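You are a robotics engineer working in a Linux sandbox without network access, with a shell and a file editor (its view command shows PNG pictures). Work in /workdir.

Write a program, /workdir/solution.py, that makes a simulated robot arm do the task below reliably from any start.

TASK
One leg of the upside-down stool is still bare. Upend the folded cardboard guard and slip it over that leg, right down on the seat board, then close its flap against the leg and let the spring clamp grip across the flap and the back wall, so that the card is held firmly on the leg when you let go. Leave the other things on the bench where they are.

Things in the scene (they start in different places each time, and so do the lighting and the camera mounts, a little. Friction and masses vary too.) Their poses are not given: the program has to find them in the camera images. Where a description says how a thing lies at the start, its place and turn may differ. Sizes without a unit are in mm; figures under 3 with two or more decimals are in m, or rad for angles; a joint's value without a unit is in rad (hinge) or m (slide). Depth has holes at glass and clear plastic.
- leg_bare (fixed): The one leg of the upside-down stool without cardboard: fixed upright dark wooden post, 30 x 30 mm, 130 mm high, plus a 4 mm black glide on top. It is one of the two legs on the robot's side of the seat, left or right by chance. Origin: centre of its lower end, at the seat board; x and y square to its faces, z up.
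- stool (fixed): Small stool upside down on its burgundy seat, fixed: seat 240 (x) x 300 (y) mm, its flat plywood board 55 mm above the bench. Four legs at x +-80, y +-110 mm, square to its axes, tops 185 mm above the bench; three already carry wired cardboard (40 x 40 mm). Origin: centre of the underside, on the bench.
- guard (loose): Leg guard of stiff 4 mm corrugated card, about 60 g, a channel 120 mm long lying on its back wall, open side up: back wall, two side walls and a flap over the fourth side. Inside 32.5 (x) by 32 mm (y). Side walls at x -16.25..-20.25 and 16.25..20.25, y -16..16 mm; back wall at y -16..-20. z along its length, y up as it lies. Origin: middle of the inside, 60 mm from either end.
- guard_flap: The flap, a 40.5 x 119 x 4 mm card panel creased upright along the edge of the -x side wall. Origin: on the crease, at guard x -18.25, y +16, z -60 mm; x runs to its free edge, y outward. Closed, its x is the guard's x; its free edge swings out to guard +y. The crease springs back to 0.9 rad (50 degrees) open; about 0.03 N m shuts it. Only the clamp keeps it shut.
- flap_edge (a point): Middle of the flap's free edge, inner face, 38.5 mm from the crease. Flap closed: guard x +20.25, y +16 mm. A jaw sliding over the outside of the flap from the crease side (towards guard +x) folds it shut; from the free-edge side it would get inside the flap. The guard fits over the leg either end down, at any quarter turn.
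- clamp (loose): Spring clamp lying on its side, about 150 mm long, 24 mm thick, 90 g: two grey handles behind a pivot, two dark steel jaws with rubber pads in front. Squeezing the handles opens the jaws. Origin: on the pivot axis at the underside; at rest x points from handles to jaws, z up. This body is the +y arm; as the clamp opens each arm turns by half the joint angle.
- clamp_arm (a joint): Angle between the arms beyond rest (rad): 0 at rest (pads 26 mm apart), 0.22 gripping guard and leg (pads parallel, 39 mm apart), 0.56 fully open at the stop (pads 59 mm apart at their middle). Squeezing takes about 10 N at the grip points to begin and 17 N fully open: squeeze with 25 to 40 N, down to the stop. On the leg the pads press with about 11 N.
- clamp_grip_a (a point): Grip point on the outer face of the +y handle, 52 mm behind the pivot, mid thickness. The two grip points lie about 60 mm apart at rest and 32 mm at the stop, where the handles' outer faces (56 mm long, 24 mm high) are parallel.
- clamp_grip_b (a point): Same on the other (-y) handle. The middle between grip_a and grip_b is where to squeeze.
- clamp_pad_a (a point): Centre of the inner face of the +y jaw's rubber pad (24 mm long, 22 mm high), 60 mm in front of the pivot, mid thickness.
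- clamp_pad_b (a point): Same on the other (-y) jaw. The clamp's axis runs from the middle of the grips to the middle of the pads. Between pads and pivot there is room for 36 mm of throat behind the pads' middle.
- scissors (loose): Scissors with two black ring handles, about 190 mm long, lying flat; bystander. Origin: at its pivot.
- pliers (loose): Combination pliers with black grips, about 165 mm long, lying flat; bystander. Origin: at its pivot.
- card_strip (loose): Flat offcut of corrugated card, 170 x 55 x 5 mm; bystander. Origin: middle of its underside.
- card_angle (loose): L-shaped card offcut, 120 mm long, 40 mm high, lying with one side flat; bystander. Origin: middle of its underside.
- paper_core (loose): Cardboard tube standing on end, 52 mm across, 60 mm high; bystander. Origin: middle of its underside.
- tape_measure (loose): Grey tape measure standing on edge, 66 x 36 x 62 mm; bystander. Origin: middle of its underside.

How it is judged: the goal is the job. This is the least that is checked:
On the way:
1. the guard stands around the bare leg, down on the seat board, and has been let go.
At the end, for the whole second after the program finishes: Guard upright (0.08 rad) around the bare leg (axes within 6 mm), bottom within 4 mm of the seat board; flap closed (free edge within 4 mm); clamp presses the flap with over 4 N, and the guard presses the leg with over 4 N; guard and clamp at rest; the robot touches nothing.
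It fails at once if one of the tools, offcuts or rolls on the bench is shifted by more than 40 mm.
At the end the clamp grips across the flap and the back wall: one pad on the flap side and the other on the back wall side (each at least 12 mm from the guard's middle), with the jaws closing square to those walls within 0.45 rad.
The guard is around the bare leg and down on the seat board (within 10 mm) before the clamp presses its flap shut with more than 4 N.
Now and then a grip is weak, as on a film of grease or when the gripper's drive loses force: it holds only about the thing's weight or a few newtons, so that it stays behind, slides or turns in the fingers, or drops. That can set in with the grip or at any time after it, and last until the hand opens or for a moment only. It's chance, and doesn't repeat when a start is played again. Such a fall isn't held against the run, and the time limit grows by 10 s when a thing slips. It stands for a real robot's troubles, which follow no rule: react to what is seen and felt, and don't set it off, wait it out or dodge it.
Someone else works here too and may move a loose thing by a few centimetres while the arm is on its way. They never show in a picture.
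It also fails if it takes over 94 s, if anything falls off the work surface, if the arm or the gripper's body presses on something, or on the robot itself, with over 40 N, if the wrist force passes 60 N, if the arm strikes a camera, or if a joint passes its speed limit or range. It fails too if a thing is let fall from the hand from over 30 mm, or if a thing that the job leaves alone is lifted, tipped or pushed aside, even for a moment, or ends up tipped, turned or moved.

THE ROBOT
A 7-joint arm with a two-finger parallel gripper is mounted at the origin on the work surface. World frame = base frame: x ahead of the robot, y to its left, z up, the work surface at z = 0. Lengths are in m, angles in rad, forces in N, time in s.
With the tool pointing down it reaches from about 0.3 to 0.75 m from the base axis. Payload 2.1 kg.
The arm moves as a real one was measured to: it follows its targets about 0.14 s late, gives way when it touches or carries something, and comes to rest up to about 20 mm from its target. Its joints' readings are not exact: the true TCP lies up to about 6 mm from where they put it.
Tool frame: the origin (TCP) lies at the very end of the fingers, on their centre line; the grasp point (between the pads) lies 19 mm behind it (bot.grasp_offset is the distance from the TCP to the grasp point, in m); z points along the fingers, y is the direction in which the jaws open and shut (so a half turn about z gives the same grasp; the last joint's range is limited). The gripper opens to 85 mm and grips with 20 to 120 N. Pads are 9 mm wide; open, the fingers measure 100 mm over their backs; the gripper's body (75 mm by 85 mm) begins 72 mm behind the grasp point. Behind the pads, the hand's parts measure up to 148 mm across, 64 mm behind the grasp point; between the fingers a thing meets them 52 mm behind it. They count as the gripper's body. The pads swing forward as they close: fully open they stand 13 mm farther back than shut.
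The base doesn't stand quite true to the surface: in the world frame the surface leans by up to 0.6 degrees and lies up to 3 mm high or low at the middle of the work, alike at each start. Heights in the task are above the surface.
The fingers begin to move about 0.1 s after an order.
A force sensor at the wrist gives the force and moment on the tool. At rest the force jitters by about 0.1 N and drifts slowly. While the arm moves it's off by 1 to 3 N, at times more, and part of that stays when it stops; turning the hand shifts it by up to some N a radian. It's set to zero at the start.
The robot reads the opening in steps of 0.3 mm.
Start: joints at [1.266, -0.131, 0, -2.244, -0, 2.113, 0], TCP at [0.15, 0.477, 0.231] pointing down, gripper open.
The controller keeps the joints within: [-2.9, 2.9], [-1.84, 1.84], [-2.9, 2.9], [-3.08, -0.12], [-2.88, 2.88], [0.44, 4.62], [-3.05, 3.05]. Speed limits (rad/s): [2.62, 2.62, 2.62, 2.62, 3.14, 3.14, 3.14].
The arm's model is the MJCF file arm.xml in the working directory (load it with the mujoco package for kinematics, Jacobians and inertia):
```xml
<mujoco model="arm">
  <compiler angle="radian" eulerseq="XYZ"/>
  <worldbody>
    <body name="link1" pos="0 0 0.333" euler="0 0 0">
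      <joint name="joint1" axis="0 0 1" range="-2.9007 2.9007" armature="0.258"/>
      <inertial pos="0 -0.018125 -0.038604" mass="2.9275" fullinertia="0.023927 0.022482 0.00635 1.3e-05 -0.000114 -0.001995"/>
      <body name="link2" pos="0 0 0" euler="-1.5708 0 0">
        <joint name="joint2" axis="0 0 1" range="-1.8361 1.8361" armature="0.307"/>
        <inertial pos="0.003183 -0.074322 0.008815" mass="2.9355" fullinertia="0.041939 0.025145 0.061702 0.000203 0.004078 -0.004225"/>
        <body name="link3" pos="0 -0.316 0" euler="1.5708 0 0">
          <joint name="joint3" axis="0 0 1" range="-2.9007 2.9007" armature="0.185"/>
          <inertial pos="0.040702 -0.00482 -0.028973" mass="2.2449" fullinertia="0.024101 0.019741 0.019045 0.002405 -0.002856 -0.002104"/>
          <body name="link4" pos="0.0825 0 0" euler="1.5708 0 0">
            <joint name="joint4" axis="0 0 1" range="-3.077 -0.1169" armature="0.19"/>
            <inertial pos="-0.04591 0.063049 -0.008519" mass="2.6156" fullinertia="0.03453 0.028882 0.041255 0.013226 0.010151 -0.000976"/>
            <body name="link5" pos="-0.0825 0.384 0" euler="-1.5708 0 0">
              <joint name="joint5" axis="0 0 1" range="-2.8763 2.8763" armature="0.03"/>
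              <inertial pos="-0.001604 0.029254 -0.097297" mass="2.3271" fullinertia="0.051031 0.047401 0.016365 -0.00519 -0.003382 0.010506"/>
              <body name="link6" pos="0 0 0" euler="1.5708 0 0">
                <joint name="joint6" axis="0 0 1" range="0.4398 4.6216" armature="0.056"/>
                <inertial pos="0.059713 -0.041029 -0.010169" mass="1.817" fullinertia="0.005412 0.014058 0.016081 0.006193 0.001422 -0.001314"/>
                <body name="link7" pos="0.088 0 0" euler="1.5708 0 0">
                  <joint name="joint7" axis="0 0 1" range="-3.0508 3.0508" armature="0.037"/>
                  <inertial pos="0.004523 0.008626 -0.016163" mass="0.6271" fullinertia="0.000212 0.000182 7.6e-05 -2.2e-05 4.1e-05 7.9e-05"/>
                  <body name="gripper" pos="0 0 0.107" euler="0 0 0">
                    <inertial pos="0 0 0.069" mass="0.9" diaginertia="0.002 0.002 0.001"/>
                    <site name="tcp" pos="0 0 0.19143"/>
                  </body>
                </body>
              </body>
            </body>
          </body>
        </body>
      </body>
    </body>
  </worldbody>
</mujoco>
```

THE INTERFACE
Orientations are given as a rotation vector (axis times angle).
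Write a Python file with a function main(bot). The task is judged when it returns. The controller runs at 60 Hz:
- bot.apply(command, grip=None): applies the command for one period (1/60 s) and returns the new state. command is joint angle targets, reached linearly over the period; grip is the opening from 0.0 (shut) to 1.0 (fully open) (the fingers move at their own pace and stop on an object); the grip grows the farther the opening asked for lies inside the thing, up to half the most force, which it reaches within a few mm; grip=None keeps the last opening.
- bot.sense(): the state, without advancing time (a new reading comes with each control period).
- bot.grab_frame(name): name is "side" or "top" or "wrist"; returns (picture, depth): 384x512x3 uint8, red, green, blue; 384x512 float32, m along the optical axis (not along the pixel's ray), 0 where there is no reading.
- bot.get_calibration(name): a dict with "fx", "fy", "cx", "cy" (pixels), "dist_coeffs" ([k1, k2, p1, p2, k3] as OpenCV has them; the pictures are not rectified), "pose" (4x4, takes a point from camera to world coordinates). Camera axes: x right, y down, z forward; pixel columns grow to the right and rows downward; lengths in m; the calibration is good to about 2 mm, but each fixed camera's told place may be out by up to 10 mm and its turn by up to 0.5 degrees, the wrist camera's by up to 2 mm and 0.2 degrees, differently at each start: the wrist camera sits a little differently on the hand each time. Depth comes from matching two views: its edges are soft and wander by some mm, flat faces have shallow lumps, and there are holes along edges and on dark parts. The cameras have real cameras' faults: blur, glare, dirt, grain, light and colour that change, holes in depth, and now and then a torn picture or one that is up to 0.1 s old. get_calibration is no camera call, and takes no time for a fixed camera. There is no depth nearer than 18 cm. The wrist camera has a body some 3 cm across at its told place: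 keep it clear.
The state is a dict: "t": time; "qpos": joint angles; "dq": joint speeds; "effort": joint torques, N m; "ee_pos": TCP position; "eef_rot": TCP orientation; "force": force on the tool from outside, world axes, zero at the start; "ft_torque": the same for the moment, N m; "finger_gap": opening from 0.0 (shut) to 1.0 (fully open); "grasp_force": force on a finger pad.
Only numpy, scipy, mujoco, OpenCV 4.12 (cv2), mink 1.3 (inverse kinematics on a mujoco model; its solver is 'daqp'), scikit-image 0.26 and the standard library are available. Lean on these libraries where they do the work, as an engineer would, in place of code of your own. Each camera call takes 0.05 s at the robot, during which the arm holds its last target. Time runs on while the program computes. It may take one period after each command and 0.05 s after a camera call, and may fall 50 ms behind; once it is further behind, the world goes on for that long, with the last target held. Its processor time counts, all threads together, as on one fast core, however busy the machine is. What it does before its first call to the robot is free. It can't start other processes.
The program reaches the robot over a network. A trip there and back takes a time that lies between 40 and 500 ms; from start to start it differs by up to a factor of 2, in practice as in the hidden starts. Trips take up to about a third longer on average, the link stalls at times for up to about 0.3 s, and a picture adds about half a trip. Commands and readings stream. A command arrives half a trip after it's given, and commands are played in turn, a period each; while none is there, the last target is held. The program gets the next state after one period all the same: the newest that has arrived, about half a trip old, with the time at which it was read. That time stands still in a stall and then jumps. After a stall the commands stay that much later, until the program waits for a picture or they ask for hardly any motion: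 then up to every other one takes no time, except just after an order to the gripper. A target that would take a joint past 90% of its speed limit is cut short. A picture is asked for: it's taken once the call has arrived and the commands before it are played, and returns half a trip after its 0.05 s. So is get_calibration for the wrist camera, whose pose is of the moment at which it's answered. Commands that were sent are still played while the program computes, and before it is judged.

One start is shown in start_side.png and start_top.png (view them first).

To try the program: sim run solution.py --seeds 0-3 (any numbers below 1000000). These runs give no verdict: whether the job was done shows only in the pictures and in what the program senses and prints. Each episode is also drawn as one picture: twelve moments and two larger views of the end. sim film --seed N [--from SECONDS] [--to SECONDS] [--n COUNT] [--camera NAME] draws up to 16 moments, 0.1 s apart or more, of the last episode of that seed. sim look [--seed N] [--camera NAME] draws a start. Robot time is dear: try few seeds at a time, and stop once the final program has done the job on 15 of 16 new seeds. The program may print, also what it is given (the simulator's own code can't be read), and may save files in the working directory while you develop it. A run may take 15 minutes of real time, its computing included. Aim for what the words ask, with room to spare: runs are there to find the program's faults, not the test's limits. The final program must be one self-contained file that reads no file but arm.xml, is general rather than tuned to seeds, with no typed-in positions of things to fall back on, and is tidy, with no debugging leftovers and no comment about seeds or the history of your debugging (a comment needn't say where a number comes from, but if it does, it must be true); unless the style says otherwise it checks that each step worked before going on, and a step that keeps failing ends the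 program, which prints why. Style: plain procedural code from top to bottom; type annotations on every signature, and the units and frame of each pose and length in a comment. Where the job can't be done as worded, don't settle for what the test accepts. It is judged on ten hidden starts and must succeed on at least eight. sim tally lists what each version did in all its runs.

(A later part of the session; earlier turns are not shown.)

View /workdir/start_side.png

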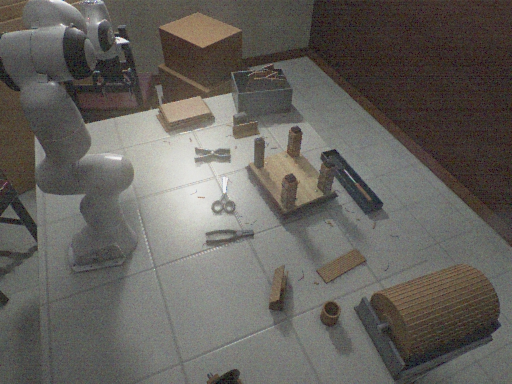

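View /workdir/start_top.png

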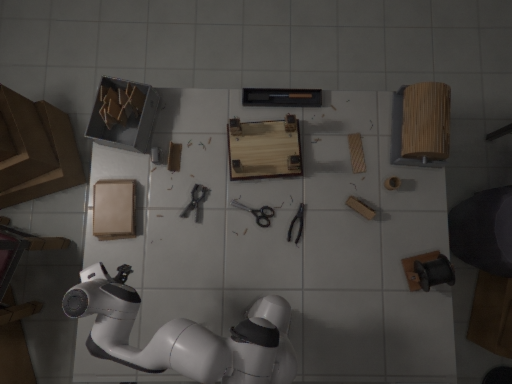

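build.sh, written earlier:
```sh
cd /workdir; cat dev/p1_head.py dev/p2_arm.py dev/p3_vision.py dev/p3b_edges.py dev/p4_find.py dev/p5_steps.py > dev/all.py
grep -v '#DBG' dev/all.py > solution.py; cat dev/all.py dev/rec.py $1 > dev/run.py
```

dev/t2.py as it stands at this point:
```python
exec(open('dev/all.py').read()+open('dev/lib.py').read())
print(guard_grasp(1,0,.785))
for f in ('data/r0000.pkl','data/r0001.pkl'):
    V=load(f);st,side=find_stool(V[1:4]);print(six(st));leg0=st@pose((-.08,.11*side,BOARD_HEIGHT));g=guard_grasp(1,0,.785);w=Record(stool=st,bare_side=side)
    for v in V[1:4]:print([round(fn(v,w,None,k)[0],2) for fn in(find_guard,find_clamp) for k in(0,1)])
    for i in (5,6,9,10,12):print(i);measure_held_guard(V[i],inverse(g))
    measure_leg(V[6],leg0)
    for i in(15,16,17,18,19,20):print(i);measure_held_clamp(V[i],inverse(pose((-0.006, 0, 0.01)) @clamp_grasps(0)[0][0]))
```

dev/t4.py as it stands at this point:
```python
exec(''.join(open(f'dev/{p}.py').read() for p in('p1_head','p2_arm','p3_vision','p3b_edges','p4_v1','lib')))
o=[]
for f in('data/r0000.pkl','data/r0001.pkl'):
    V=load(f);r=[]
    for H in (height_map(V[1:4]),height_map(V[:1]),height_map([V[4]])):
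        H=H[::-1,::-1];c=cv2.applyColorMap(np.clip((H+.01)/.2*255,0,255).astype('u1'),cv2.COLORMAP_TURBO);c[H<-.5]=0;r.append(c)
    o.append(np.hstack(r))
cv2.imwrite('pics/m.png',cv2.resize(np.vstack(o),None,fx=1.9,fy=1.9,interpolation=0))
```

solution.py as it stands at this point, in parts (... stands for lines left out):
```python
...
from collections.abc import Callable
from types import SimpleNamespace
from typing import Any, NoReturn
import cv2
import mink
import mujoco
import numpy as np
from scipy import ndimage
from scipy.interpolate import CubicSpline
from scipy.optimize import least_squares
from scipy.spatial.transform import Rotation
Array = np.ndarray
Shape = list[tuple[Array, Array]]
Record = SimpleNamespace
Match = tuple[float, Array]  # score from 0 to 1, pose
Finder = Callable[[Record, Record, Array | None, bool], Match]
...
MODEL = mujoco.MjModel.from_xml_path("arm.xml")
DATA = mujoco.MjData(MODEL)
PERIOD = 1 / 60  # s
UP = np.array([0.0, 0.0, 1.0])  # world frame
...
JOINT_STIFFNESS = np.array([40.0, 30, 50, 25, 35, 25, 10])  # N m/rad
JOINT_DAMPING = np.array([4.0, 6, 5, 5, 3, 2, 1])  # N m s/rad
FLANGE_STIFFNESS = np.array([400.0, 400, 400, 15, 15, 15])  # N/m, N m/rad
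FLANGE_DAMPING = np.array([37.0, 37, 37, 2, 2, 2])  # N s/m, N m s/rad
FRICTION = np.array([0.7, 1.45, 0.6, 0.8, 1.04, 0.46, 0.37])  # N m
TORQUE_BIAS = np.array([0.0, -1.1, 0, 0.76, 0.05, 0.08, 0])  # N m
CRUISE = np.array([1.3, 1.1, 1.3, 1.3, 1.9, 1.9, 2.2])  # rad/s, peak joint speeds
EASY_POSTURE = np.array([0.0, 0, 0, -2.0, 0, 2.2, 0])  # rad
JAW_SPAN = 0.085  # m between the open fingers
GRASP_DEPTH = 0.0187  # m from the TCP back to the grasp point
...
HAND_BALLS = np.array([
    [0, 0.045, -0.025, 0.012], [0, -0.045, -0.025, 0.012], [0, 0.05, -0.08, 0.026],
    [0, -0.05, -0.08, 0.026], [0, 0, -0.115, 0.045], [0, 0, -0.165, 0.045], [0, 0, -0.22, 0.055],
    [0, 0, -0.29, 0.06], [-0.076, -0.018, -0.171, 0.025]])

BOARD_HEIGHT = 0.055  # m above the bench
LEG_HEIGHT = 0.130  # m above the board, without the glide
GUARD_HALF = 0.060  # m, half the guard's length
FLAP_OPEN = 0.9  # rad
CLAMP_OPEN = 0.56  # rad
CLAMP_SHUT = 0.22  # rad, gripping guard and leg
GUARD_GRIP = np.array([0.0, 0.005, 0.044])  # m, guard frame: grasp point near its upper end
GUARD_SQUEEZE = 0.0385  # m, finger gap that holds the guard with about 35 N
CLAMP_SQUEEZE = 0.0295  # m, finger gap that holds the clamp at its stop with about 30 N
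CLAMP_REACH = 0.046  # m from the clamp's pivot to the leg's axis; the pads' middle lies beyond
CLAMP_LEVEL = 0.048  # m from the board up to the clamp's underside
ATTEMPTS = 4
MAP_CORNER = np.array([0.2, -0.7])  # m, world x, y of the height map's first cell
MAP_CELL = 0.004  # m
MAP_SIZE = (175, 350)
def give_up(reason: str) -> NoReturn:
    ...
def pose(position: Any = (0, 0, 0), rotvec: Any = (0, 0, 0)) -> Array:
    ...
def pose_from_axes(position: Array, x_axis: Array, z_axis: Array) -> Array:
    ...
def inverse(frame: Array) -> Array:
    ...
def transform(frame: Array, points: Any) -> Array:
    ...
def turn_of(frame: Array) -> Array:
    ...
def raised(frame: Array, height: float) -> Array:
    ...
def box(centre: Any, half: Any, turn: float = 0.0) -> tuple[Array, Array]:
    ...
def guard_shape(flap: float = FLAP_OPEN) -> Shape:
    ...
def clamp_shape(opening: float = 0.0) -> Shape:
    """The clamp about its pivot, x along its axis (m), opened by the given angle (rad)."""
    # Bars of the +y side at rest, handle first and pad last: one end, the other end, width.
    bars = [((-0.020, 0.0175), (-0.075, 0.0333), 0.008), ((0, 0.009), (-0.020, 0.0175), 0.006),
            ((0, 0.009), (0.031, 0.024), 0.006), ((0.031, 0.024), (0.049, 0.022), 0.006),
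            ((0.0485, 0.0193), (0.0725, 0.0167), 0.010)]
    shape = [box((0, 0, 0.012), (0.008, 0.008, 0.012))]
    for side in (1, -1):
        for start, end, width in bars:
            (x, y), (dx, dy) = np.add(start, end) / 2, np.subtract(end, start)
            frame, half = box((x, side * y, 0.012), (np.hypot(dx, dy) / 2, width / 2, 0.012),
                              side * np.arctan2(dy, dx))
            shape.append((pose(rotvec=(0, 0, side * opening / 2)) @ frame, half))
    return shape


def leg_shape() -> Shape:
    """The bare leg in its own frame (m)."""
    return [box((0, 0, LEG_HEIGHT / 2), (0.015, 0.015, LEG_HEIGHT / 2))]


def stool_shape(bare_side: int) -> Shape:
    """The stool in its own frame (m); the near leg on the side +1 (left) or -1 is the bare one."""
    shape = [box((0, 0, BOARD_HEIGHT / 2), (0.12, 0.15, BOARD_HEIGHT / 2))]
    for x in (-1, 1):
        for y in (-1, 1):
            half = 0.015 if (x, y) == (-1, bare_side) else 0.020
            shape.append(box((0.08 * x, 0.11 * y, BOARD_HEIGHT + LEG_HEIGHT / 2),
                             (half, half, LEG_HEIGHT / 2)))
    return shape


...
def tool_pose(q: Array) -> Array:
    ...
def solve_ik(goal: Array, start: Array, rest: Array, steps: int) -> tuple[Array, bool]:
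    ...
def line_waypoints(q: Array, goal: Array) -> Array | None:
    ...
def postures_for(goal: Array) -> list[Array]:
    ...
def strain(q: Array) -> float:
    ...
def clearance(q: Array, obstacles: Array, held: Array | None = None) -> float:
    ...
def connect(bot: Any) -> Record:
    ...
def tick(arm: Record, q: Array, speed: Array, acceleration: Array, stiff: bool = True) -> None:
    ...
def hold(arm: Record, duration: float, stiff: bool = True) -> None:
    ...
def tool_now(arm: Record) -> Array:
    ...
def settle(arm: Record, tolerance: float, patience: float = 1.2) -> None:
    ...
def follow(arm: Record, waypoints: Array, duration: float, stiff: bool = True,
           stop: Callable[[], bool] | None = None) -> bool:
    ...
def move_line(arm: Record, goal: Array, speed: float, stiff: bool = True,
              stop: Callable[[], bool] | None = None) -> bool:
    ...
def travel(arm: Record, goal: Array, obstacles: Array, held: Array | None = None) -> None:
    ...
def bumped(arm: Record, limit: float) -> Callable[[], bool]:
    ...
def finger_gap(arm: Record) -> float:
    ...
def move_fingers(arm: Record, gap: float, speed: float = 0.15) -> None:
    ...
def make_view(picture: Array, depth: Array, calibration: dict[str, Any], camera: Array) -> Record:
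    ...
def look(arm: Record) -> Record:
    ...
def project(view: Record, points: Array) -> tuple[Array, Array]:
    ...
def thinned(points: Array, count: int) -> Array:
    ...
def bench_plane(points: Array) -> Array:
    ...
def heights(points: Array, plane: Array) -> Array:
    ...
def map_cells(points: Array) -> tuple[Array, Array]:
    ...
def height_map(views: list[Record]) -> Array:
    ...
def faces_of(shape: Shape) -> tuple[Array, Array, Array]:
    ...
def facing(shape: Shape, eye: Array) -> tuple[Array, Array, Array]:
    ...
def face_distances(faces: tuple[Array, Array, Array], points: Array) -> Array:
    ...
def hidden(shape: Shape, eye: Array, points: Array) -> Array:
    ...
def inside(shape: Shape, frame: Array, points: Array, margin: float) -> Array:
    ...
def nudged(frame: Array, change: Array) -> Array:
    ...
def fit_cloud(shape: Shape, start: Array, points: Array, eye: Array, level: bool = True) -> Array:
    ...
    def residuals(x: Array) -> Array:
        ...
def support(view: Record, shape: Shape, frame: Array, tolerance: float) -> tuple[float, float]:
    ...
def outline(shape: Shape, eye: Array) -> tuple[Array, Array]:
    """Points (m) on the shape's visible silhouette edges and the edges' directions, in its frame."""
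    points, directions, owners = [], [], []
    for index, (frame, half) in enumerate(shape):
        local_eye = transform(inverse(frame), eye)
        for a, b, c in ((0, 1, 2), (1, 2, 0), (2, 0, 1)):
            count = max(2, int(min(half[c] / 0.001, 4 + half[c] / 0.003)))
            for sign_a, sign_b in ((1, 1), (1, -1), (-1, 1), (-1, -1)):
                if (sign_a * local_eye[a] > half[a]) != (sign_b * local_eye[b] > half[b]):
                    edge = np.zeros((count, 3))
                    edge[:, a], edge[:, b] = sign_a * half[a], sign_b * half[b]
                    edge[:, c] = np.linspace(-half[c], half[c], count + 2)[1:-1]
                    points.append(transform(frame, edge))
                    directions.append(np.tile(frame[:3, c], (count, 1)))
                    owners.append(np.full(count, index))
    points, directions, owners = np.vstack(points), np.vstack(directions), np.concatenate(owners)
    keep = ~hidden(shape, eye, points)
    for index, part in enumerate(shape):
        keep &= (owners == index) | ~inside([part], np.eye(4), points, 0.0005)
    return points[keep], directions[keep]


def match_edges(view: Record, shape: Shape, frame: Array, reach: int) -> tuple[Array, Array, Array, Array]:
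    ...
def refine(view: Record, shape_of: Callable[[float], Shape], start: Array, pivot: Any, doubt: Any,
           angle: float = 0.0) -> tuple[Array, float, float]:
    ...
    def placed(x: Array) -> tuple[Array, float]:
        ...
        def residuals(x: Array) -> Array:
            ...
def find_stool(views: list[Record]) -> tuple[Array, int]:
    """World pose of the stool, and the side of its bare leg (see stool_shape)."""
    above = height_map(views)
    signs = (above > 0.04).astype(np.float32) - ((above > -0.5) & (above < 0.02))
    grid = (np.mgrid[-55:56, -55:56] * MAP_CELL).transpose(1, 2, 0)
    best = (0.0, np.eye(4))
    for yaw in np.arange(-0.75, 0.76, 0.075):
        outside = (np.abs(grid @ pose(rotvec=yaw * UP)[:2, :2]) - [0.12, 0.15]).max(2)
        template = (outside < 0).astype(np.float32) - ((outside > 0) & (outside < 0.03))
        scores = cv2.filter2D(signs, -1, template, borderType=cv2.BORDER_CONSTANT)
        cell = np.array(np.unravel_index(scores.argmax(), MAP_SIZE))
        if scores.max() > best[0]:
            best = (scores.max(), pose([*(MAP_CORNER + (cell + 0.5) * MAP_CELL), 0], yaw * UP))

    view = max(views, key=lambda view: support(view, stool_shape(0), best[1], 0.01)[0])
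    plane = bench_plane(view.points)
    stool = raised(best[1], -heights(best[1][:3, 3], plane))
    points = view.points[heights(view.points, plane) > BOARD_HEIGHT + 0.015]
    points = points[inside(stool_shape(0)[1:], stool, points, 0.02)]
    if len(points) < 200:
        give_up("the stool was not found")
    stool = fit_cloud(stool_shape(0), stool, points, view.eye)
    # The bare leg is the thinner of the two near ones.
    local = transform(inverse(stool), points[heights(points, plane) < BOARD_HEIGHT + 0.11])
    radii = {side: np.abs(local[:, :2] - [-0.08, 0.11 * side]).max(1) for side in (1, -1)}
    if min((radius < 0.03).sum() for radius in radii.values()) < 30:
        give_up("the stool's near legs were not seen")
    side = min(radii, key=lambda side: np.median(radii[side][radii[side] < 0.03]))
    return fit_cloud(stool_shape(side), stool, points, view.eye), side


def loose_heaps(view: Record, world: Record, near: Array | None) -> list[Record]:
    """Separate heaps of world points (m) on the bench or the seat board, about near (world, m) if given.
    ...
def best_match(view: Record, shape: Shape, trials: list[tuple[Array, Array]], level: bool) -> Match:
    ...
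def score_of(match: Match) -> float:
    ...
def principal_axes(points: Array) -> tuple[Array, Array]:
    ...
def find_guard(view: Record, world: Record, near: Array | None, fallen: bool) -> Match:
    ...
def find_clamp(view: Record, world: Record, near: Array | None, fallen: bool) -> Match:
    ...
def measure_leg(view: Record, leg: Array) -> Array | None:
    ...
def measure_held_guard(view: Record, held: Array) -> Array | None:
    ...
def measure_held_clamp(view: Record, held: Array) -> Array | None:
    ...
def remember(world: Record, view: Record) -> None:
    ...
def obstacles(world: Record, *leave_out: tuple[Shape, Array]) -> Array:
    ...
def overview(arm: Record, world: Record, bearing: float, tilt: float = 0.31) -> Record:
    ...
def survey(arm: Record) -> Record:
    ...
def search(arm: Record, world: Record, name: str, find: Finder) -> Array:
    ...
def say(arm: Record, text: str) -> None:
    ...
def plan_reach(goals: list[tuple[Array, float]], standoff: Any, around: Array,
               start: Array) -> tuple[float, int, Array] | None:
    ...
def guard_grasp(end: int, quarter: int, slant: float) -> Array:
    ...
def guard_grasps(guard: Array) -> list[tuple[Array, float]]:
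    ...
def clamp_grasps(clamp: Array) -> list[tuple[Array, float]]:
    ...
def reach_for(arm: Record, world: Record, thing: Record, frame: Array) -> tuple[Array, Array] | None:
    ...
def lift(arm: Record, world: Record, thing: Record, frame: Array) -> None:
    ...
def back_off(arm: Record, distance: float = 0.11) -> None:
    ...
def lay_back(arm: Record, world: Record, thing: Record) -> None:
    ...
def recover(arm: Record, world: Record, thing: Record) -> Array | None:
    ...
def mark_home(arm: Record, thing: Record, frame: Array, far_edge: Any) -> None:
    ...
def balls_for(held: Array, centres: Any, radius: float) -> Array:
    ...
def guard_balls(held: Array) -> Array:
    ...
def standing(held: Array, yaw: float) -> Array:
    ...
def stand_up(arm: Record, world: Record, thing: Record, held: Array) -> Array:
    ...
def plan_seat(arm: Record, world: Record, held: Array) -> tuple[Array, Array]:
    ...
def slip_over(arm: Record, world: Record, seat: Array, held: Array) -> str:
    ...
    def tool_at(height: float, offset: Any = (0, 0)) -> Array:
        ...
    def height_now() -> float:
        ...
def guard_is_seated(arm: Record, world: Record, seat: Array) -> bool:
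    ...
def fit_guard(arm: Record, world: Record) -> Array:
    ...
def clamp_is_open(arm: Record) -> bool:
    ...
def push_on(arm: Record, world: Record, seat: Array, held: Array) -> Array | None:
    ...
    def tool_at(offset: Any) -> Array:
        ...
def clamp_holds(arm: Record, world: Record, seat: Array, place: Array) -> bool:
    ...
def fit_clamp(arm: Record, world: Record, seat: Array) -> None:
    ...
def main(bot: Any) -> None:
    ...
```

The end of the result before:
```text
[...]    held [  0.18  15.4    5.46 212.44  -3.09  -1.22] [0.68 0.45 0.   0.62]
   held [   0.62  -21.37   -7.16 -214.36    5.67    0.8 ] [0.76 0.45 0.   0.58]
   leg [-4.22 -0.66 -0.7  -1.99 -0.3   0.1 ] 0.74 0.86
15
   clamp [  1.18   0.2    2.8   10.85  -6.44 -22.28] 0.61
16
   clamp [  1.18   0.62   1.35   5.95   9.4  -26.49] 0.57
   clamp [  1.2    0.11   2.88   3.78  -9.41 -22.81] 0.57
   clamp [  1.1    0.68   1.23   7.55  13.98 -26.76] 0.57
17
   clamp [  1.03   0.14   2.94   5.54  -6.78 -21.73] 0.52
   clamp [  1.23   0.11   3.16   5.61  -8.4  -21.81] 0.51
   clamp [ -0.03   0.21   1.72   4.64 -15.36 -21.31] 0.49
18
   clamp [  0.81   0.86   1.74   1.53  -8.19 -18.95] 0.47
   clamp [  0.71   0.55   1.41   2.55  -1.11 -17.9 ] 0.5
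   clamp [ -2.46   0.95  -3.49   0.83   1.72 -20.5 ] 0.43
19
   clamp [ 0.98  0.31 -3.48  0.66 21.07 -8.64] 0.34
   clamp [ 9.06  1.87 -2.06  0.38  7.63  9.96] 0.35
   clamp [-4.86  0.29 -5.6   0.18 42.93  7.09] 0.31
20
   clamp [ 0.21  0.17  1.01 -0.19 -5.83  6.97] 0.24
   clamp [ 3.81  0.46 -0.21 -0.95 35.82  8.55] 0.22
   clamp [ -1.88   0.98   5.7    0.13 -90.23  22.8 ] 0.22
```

```bash
cd /workdir; cat > dev/t5.py <<'E'
exec(open('dev/all.py').read()+open('dev/lib.py').read())
VV=[load(f) for f in ('data/r0000.pkl','data/r0001.pkl')]
def mk(p):
    def shape(opening=0.):
        hx,hy,ex,ey,ry,rx,tx,ty,w,hh,hw,ph,pw,hl,hly=p*.001
        bars=[((-hx,hy),(-hl,hly),hw,.012),((rx,ry),(-hx,hy),w,hh),((rx,ry),(ex,ey),w,hh),((ex,ey),(tx,ty),w,hh),((.0482,.0143+pw/2),(.0722,.0117+pw/2),pw,ph)]
        s=[box((0,0,.012),(.0075,.0075,.011))]
        for side in(1,-1):
            for a,b,wd,h in bars:
                (x,y),(dx,dy)=np.add(a,b)/2,np.subtract(b,a);f,hf=box((x,side*y,.012),(np.hypot(dx,dy)/2,wd/2,h),side*np.arctan2(dy,dx));s.append((pose(rotvec=(0,0,side*opening/2))@f,hf))
        return s
    return shape
p=np.array([20,17.5,31,24,9,0,73,19,6,7.5,8,11,4,75,33.3]);views=[V[i] for V in VV for i in(15,16)]
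held=inverse(pose((-0.007, 0, 0.009)) @clamp_grasps(0)[0][0])
def q(v,sh,T,a):
    points,_,found,c=match_edges(v,sh(a),T,3);m=np.linalg.norm(project(v,transform(T,points))[0]-found,axis=1);return np.mean(np.clip((c-2)/3,0,1)*np.exp(-(m/1.5)**2))
for it in range(4):
    R=[refine(v,mk(p),v.tool@held,(-.058,0,.012),[.005,.002,.003,.003,.02,.01,.02],.56) for v in views];print(p,[(round(r[1],3),round(r[2],2)) for r in R],six(inverse(views[0].tool@held)@R[0][0]))
    f=lambda p:sum(q(v,mk(p),r[0],r[1]) for v,r in zip(views,R));b=f(p)
    for k in range(len(p)):
        for d in(1,-1,.4,-.4):
            t=p.copy();t[k]+=d;c=f(t)
            if c>b+.005:b,p=c,t
cv2.imwrite('pics/m.png',np.hstack([draw(v,[(mk(p)(r[1]),r[0],(0,255,0))],crop=(100,0,356,320)) for v,r in list(zip(views,R))[::2]]))
for V in VV:
    st,side=find_stool(V[1:4])
    for v in V[1:4]:
      for s in(1,-1):
        L=transform(inverse(st@pose((-.08,.11*s,0))),v.points);k=(abs(L[:,:2]).max(1)<.032)&(L[:,2]>.085)&(L[:,2]<.17)
        if k.sum()<50:continue
        uv=project(v,v.points[k])[0].round().astype(int);c=np.median(v.picture[uv[:,1],uv[:,0]],0)
        print(s,side,k.sum(),1000*np.ptp(np.percentile(L[k,:2],[3,97],axis=0),axis=0),c,round((c[0]-c[2])/(c[0]+c[2]),2))
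E
python dev/t5.py
```

View /workdir/pics/m.png

```text
[20.  17.5 31.  24.   9.   0.  73.  19.   6.   7.5  8.  11.   4.  75.  33.3] [(np.float64(0.541), 0.63), (np.float64(0.544), 0.63), (np.float64(0.538), 0.61), (np.float64(0.539), 0.62)] [  0.67  -1.1    0.65   0.86 -14.79 -12.4 ]
[19.6 17.5 31.4 24.   8.6  0.  73.  19.   6.   8.5  8.  12.   4.  74.6 33.3] [(np.float64(0.544), 0.64), (np.float64(0.545), 0.67), (np.float64(0.541), 0.62), (np.float64(0.542), 0.66)] [  0.54  -1.08   0.53   1.55  -5.68 -11.35]
[19.6 17.5 30.8 24.   8.6 -0.4 73.  19.   6.   8.5  8.  12.   4.  74.6 33.3] [(np.float64(0.544), 0.65), (np.float64(0.545), 0.67), (np.float64(0.541), 0.62), (np.float64(0.542), 0.65)] [  0.59  -1.08   0.73   0.99  -7.21 -11.1 ]
[19.6 17.5 31.2 24.   8.6 -0.4 73.  19.   6.   8.5  8.  12.   4.  74.6 33.3] [(np.float64(0.544), 0.65), (np.float64(0.546), 0.67), (np.float64(0.541), 0.63), (np.float64(0.542), 0.66)] [  0.55  -1.08   0.68   0.76  -7.76 -11.29]
stool radii {1: np.float64(20.1), -1: np.float64(18.9)} -1
1 -1 2051 [14.43 38.23] [96.77 79.68 59.98] 0.23
1 -1 1299 [33.35 36.7 ] [106.66  88.03  67.  ] 0.23
-1 -1 1097 [18.91 28.55] [63.73 59.   54.88] 0.07
-1 -1 1092 [21.97 27.71] [68.15 63.04 58.59] 0.08
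stool radii {1: np.float64(20.6), -1: np.float64(19.1)} -1
1 -1 1877 [30.34 39.22] [64.33 52.23 41.12] 0.22
1 -1 1209 [18.96 37.47] [69.46 56.82 46.02] 0.2
-1 -1 976 [24.14 28.18] [41.31 37.03 35.61] 0.07
-1 -1 1086 [ 5.64 26.2 ] [57.93 49.41 42.51] 0.15
```

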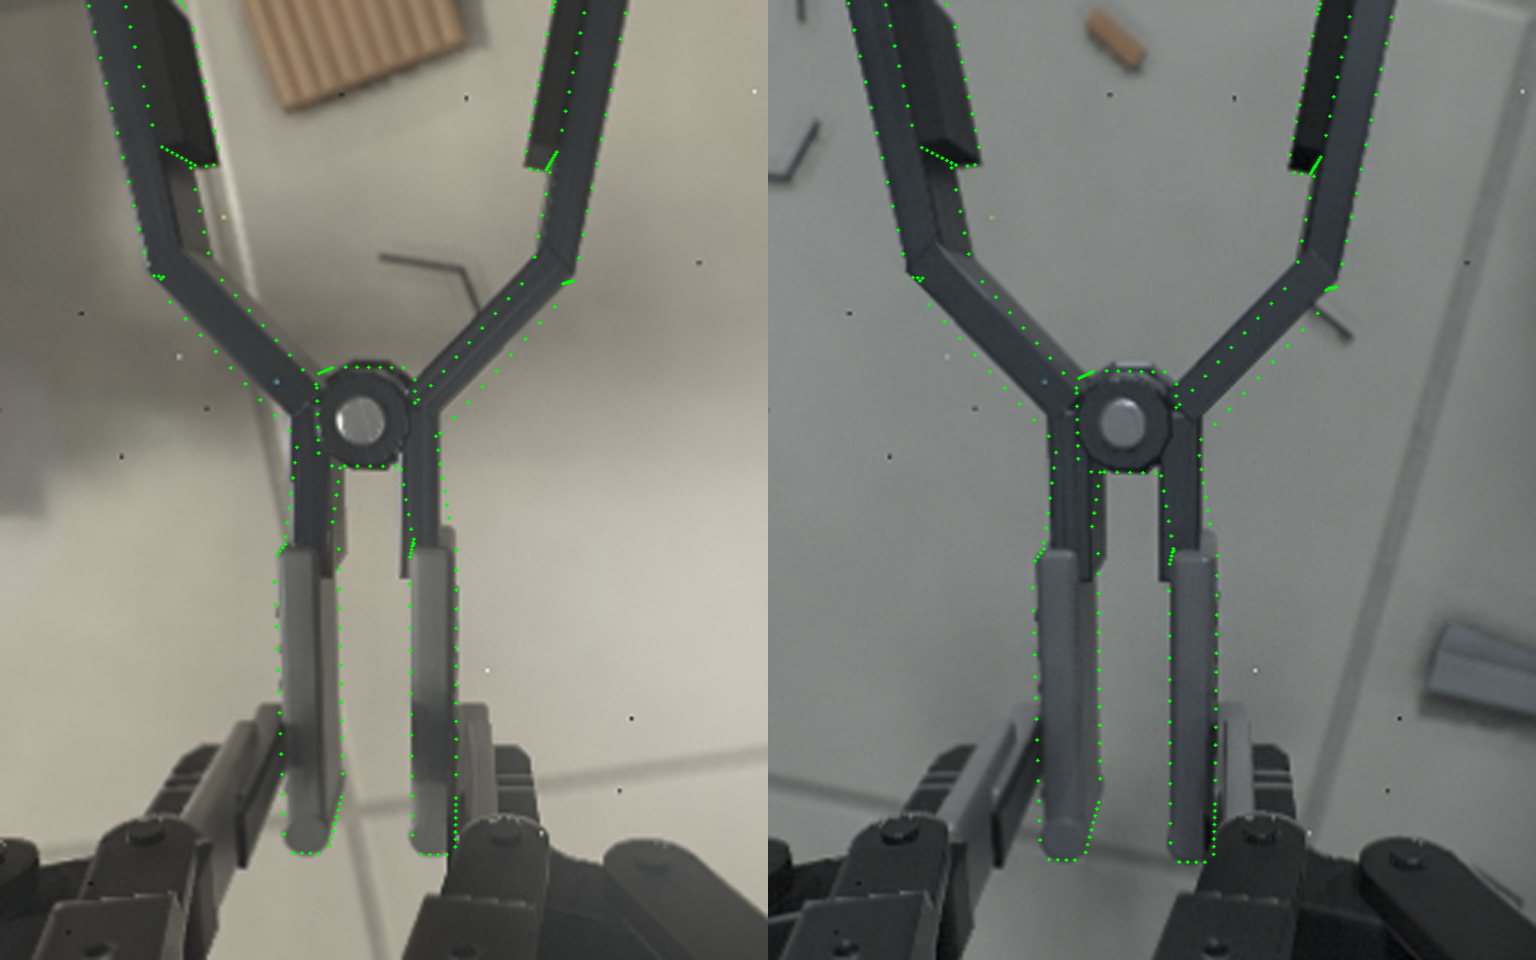

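```bash
cd /workdir; cat > dev/ed.py <<'E'
def sub(f,a,b):
    f='/workdir/dev/'+f+'.py';s=open(f).read();assert s.count(a)==1,(f,a,s.count(a));open(f,'w').write(s.replace(a,b))
def span(f,a,b,new):
    f='/workdir/dev/'+f+'.py';s=open(f).read();i=s.index(a);j=s.index(b,i);open(f,'w').write(s[:i]+new+s[j:])
E
cd dev; python - <<'E'
from ed import *
span('p1_head','    # Bars of the +y side','def leg_shape','''    # Bars of the +y side at rest, from handle to pad: one end, the other end, width, thickness.
    bars = [((-0.0196, 0.0175), (-0.0746, 0.0333), 0.008, 0.024),
            ((0.0026, 0.0091), (-0.0204, 0.0158), 0.006, 0.018),
            ((0.0026, 0.0091), (0.0324, 0.0240), 0.006, 0.018),
            ((0.0324, 0.0240), (0.0730, 0.0190), 0.006, 0.018),
            ((0.0482, 0.0163), (0.0722, 0.0137), 0.004, 0.022)]
    shape = [box((0, 0, 0.012), (0.008, 0.007, 0.011))]
    for side in (1, -1):
        for start, end, width, thickness in bars:
            (x, y), (dx, dy) = np.add(start, end) / 2, np.subtract(end, start)
            frame, half = box((x, side * y, 0.012), (np.hypot(dx, dy) / 2, width / 2, thickness / 2),
                              side * np.arctan2(dy, dx))
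            shape.append((pose(rotvec=(0, 0, side * opening / 2)) @ frame, half))
    return shape


''')
sub('p1_head','CLAMP_OPEN = 0.56  # rad','CLAMP_OPEN = 0.545  # rad, as seen when squeezed')
sub('p1_head','''the near leg on the side +1 (left) or -1 is the bare one."""''','''the bare leg is the near one on the side 1 (left), -1, or none (0)."""''')
sub('p3b_edges',"count = max(2, int(min(half[c] / 0.001, 4 + half[c] / 0.003)))","count = int(np.clip(half[c] / 0.0015, 2, 24))")
span('p4_find','    local = transform(inverse(stool), points[h','    return fit_cloud(stool_shape(side)','''    local = transform(inverse(stool), points[heights(points, plane) < BOARD_HEIGHT + 0.11])
    widths = {}
    for side in (1, -1):
        across = local[np.abs(local[:, :2] - [-0.08, 0.11 * side]).max(1) < 0.032, 1]
        if len(across) < 30:
            give_up("the stool's near legs were not seen")
        widths[side] = np.ptp(np.percentile(across, [3, 97]))
    side = min(widths, key=widths.get)
    print('stool widths', np.array(list(widths.values())), side)  #DBG
''')
E
cd ..; sh dev/build.sh; export OMP_NUM_THREADS=1 OPENBLAS_NUM_THREADS=1; python dev/t2.py | grep -v held | tr '\n' '|' | sed 's/|\([0-9[s]\)/\n\1/g'; sim run dev/run.py --seeds 3-5
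```

```text
[[ 0.   -1.    0.    0.  ]| [-0.71  0.   -0.71 -0.01]| [ 0.71  0.   -0.71  0.03]| [ 0.    0.    0.    1.  ]]
stool widths [0.04 0.03] -1
[ 634.51  -56.38    3.87    0.      0.   -250.78]
[0.89, 0.89, 0.0, 0.17]
[0.92, 0.92, 0.8, 0.8]
[0.0, 0.0, 0.81, 0.81]
5
6
9
10
12|   leg [-0.07 -2.71 -0.44 -0.61 -2.8   0.1 ] 0.65 0.83
15|   clamp [  1.75  -1.06   0.77   0.4   -4.45 -11.06] 0.65
16|   clamp [  1.99  -1.08   0.07  -2.37  -0.   -10.24] 0.69
17|   clamp [  2.14  -1.04   0.    -0.96 -13.7   -9.87] 0.67
18|   clamp [ 0.9  -0.69  0.21  5.81  2.53 -7.82] 0.58|   clamp [ 1.58 -0.86  0.59  3.64 -0.08 -8.4 ] 0.54|   clamp [ -2.67  -0.35  -1.85   1.58 -42.52  -6.76] 0.49
19|   clamp [ 0.92  2.45 -8.05 -0.79 -0.28  3.39] 0.27|   clamp [  7.3    0.35  -2.63   0.24 -75.27   0.11] 0.31|   clamp [ -7.4    1.79  -5.63   0.71 -60.28 -29.09] 0.27
20|   clamp [ 3.52  0.93 -4.58 -1.22 21.73 32.4 ] 0.33|   clamp [ 3.62  1.25 -4.38 -0.31 17.83 38.64] 0.33|   clamp [-3.54  0.27  1.61 -0.77 -2.82 19.48] 0.27
stool widths [0.04 0.03] -1
[650.62  49.99   1.12   0.     0.   266.45]
[0.0, 0.58, 0.7, 0.77]
[0.63, 0.72, 0.82, 0.82]
[0.93, 0.93, 0.0, 0.21]
5
6
9
10
12|   leg [-4.19 -0.65 -0.81 -1.27 -0.25  0.09] 0.76 0.85
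15|   clamp [  1.81   0.14   1.44  -0.79 -33.99 -20.85] 0.64
16|   clamp [  1.18   0.13   2.84   0.68  -6.54 -20.77] 0.63
17|   clamp [  1.38   0.21   1.52  -0.05 -29.66 -20.59] 0.57|   clamp [  1.49   0.23   1.33   0.31 -31.19 -20.35] 0.57|   clamp [  0.73   0.16   2.46   1.17 -16.91 -21.38] 0.58
18|   clamp [  3.08   0.29   1.51   0.73 -53.71 -19.78] 0.55|   clamp [  3.29   0.36   2.01   1.01 -61.5  -18.81] 0.55|   clamp [  1.66   0.33   0.46   1.4  -35.82 -19.87] 0.51
19|   clamp [ -2.41  -1.56   0.48   0.38 -16.29  -2.55] 0.28|   clamp [  7.91   1.45  -4.26   0.08 -90.35  -0.21] 0.26|   clamp [-2.62 -1.64  0.56  0.51 -4.81 -3.29] 0.28
20|   clamp [-0.3   1.68 -0.58 -1.94  9.22  3.72] 0.22|   clamp [ 4.02  1.75 -6.81 -0.22 33.84 13.92] 0.23|   clamp [-3.73  1.95 -1.35 -1.16  3.1   3.37] 0.24|seed 3: ran (41.97 s, 1.91 s of it while the program computed)
  peaks (forces smoothed over 0.04 s; joint_speed as a share of its limit): {'wrist_N': 6.65, 'joint_speed': 0.6}; upsets: ['guard was moved 25 mm at 7.4 s']
  printed:
    stool widths [0.0262 0.039 ] 1
    guard 0.9 [0.4801 0.3054 0.0182]
    clamp 0.81 [ 0.4846 -0.3338  0.0011]
       plan 0 [-0.1243  0.385   0.0046 -2.4323 -1.675   3.9045 -2.6767] 0.029 0.82 1.53
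       plan 0 [ 0.2242 -0.008   0.016  -2.6305  1.557   2.5138  0.7772] 0.029 0.51 0.6
      8.7 s  seen 0.93 [-18.7   0.7 -12.3   0.  -13.6   0. ]
       plan 0 [-0.0527  0.3462 -0.022  -2.5143 -1.57    3.8931 -2.7383] 0.036 0.98 1.54
       plan 0 [ 0.2945 -0.035   0.0161 -2.6612  1.637   2.5548  0.7688] 0.036 0.54 0.63
     10.0 s  seen 0.96 [-0.2 -0.1  0.1  0.   3.   0. ]
     12.3 s  grip 0.0393 34.4
       held [ -0.5  -0.4   0.2 -26.6   4.   -4.6] [0.73 0.85 0.23 0.01]
     13.7 s  holding the guard
       plan 0 [ 0.6507  0.1166 -0.0411 -1.847  -0.6495  1.5529  2.1897] 0.066 0.28 0.26
       leg [-1.3 -3.1 -0.6 -3.  -0.8  0.1] 0.78 0.95
       held [-0.1 -0.6  0.2 28.2 -0.4 -1. ] [0.75 0.85 0.24 0.  ]
       held [-0.   0.  -0.1 -0.1  0.5 -1.5] [0.75 0.87 0.25 0.  ]
     19.4 s  peck [ 0.    -0.001] True 0.1160 [-0.1847 -0.3835 -0.1391]
     21.4 s  down 0.0020 [-1.5146  0.4369  4.2849]
     23.4 s  seated [ 0.0017 -0.0015  0.0025] 0.89 0.80 0.70
     23.4 s  the guard stands on the board, around the leg
       plan 0 [-0.4697  0.148  -0.1993 -2.1839  0.0403  2.3286  2.3193] 0.034 0.1 0.2
     25.9 s  seen 0.97 [-1.4 -0.   1.4  0.   0.  -8.1]
     29.0 s  grip 0.0303 31.1
       clamp [ -0.3  -2.1   3.4  14.3   5.7 -40.6] 0.67
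     30.4 s  holding the clamp open
       plan 0 [ 0.7483 -0.3015 -0.2919 -2.4558 -0.1256  2.1631 -2.7582] 0.105 0.51 1.12
       plan 0 [-0.7721 -0.6893  1.1075 -2.4163  0.6487  1.9802  2.9202] 0.105 1.27 0.89
       clamp [ 0.1 -0.  -0.1  2.9 -6.1  0.1] 0.71
       covered [ 3.4  0.1  3.5  2.6  0.7 12.6] 0.73 0.21
     37.0 s  pushed True [-0.   0.7  0.4 -0.9  1.6 -1. ] [-0.6682 -0.024  -0.931 ]
       clamp [0.3 0.2 0.3 2.5 7.  1.3] 0.63
     40.4 s  final [ -4.1   1.2  13.9 -18.   69.8 -22.3] 0.00 0.58 [0.05 0.59] | [-3.6  1.5 -3.   8.9  7.9 -0.4] 0.20 0.64 [0.95 0.  ]
     40.4 s  the clamp holds the flap shut on the leg
    saved data/r0003.pkl
seed 4: ran (45.27 s, 2.01 s of it while the program computed)
  peaks (forces smoothed over 0.04 s; joint_speed as a share of its limit): {'wrist_N': 7.09, 'joint_speed': 0.7}
  printed:
    stool widths [0.0389 0.0272] -1
    guard 0.86 [ 0.4478 -0.3891  0.018 ]
    clamp 0.83 [ 0.4681  0.3284 -0.0032]
       plan 1 [-0.4794 -0.0105 -0.0348 -2.6298 -1.8354  2.6581 -0.7489] 0.035 0.6 0.68
       plan 1 [-0.2146  0.3149  0.0992 -2.5939  1.3215  3.8704  2.8067] 0.035 1.14 1.51
      8.5 s  seen 0.97 [-3.1  1.6 -1.6  0.  13.5  0. ]
     11.0 s  grip 0.0393 39.9
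       held [ -0.7  -0.7   0.7  16.3 -26.7   3.6] [0.44 0.83 0.32 0.01]
     12.6 s  holding the guard
       plan 0 [-0.5487  0.8554  0.3748 -0.7752  0.4159  1.2416 -2.0077] 0.08 0.56 0.35
       leg [ 0.1  1.6  1.4 -0.2  1.9  0.1] 0.67 0.94
       held [  0.1   0.1   0.5 -31.1  -0.2   9.2] [0.37 0.84 0.33 0.  ]
       held [-0.   0.1  0.1 -1.4  0.6  4.2] [0.37 0.86 0.31 0.  ]
     18.8 s  peck [ 0.    -0.001] True 0.1154 [ 0.2461 -1.2051 -0.9909]
     20.7 s  down -0.0001 [-0.6711 -0.8522  3.0866]
     22.9 s  seated [-0.0009  0.0029  0.0001] 0.84 0.87 0.75
     22.9 s  the guard stands on the board, around the leg
       plan 0 [ 0.4879  0.0771  0.1514 -2.2903 -0.0167  2.3663 -2.8278] 0.03 0.64 0.57
       plan 0 [ 2.0432  0.5924 -1.4671 -2.243   0.7361  2.1673  2.9308] 0.03 1.37 0.83
     26.1 s  seen 0.98 [-1.2 -3.7 -0.5  0.   0.  -7.7]
     29.4 s  grip 0.0303 32.1
       clamp [  1.4  -0.5   2.8   1.6 -40.1  -9.4] 0.64
     30.8 s  holding the clamp open
       plan 0 [ 1.4705 -0.9404 -1.2496 -2.28   -0.8813  1.7228 -2.7514] 0.109 0.87 1.24
       plan 0 [-0.2695 -0.2082  0.2344 -2.3525  0.04    2.1097  2.8248] 0.109 0.67 0.33
       clamp [-0.2  0.   0.3  2.  13.1 -0.1] 0.64
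       covered [-0.9 -1.1  0.1  0.5 -0.6 -1.5] 0.49 0.19
     40.2 s  pushed True [-0.5 -0.1  0.1 -1.4 -0.2  1. ] [ 1.0495 -0.6485 -1.1863]
       clamp [-0.2 -0.1 -0.7  4.  18.4 -2.8] 0.62
     43.6 s  final [-0.6  2.4 -9.4 -2.7  4.   6.3] -0.03 0.61 [0.   0.77] | [-4.8 -1.1 -2.6  8.8 42.1 -1.3] 0.18 0.62 [1. 0.]
     43.6 s  the clamp holds the flap shut on the leg
    saved data/r0004.pkl
seed 5: ran (39.2 s, 2.08 s of it while the program computed)
  peaks (forces smoothed over 0.04 s; joint_speed as a share of its limit): {'wrist_N': 6.3, 'joint_speed': 0.6}
  printed:
    stool widths [0.0268 0.0392] 1
    guard 0.87 [ 0.4596 -0.3051  0.0195]
    clamp 0.76 [ 0.4758  0.4119 -0.0036]
       plan 0 [-0.9719  0.9428  0.0434 -1.0636  0.428   1.3652  0.6149] 0.032 0.49 0.39
       plan 1 [-0.0653  0.1472 -0.0388 -2.411  -1.1091  2.2412 -0.7766] 0.023 0.36 0.44
       plan 1 [ 0.0892  0.6181 -0.0033 -1.9434  2.1493  4.1341  2.4336] -0.007 0.89 0.84
      7.8 s  seen 0.96 [-2.4  2.8  4.   0.  -6.6  0. ]
     10.3 s  grip 0.0393 40.6
       held [ -0.5   0.8   0.1  -1.2 -11.1   5.5] [0.12 0.82 0.35 0.  ]
     11.7 s  holding the guard
       plan 0 [-0.2685  0.2212  0.159  -1.7714  0.8022  1.8906 -1.8648] 0.02 0.28 0.31
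       plan 0 [-0.4045 -0.4021  0.5746 -2.6032 -0.2679  3.0059  0.5931] 0.093 0.38 0.71
       leg [ 1.8 -2.4 -0.9  0.   1.3  0.1] 0.89 0.78
       held [ 0.6 -3.4 -0.3 32.1  7.9  2.9] [0.11 0.85 0.42 0.  ]
       held [-0.   0.2  0.1  1.1  0.6  1.8] [0.1  0.83 0.42 0.  ]
     17.6 s  peck [ 0.    -0.001] True 0.1151 [-0.295  -0.9279 -0.7305]
     19.6 s  down 0.0003 [-1.2083 -1.9556  1.8009]
     21.6 s  seated [-0.0005  0.0016  0.0005] 0.84 0.85 0.72
     21.6 s  the guard stands on the board, around the leg
       plan 0 [ 0.4598  0.2549  0.3098 -2.0579 -0.1032  2.2985 -2.4964] 0.029 0.13 0.21
     23.6 s  seen 0.96 [  5.6  -4.1   0.9   0.    0.  -10. ]
     26.9 s  grip 0.0303 31.7
       clamp [  0.1   0.2   1.5   2.1 -39.5  11.5] 0.62
     28.4 s  holding the clamp open
       plan 0 [ 0.4325 -0.0293  0.0064 -2.1589  0.0239  2.0941 -2.5695] 0.107 0.06 0.28
       plan 0 [-1.4333 -1.4864  1.2002 -2.041   1.3067  1.2443  2.898 ] 0.107 1.64 1.63
       clamp [  0.4  -0.1  -0.2  -0.4 -19.8  -0.9] 0.63
       covered [ 0.8 -3.8 -1.1  0.4  0.1 -0.8] 0.41 0.24
     34.1 s  pushed True [ 0.4 -0.2  0.5  0.3  1.5  0.2] [-0.1785 -0.9296 -0.6273]
       clamp [ 0.  -0.1 -0.   0.9 13.7 -2. ] 0.57
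       clamp [ 0.8 -0.1  1.3 -0.4  0.3 -0.6] 0.56
       clamp [-4.8  0.2 -1.7  0.1  8.5 -2.1] 0.53
     37.6 s  final [ -0.7   0.6 -11.4   5.1  -7.2  17.4] -0.06 0.60 [0.   0.95] | [ -6.5  -0.4  -1.4   1.4  61.9 -10.6] 0.20 0.67 [1. 0.]
     37.6 s  the clamp holds the flap shut on the leg
    saved data/r0002.pkl
seed 3 drawn, picture: /workdir/pics/film_7_3.png
seed 4 drawn, picture: /workdir/pics/film_7_4.png
seed 5 drawn, picture: /workdir/pics/film_7_5.png
3 run
```

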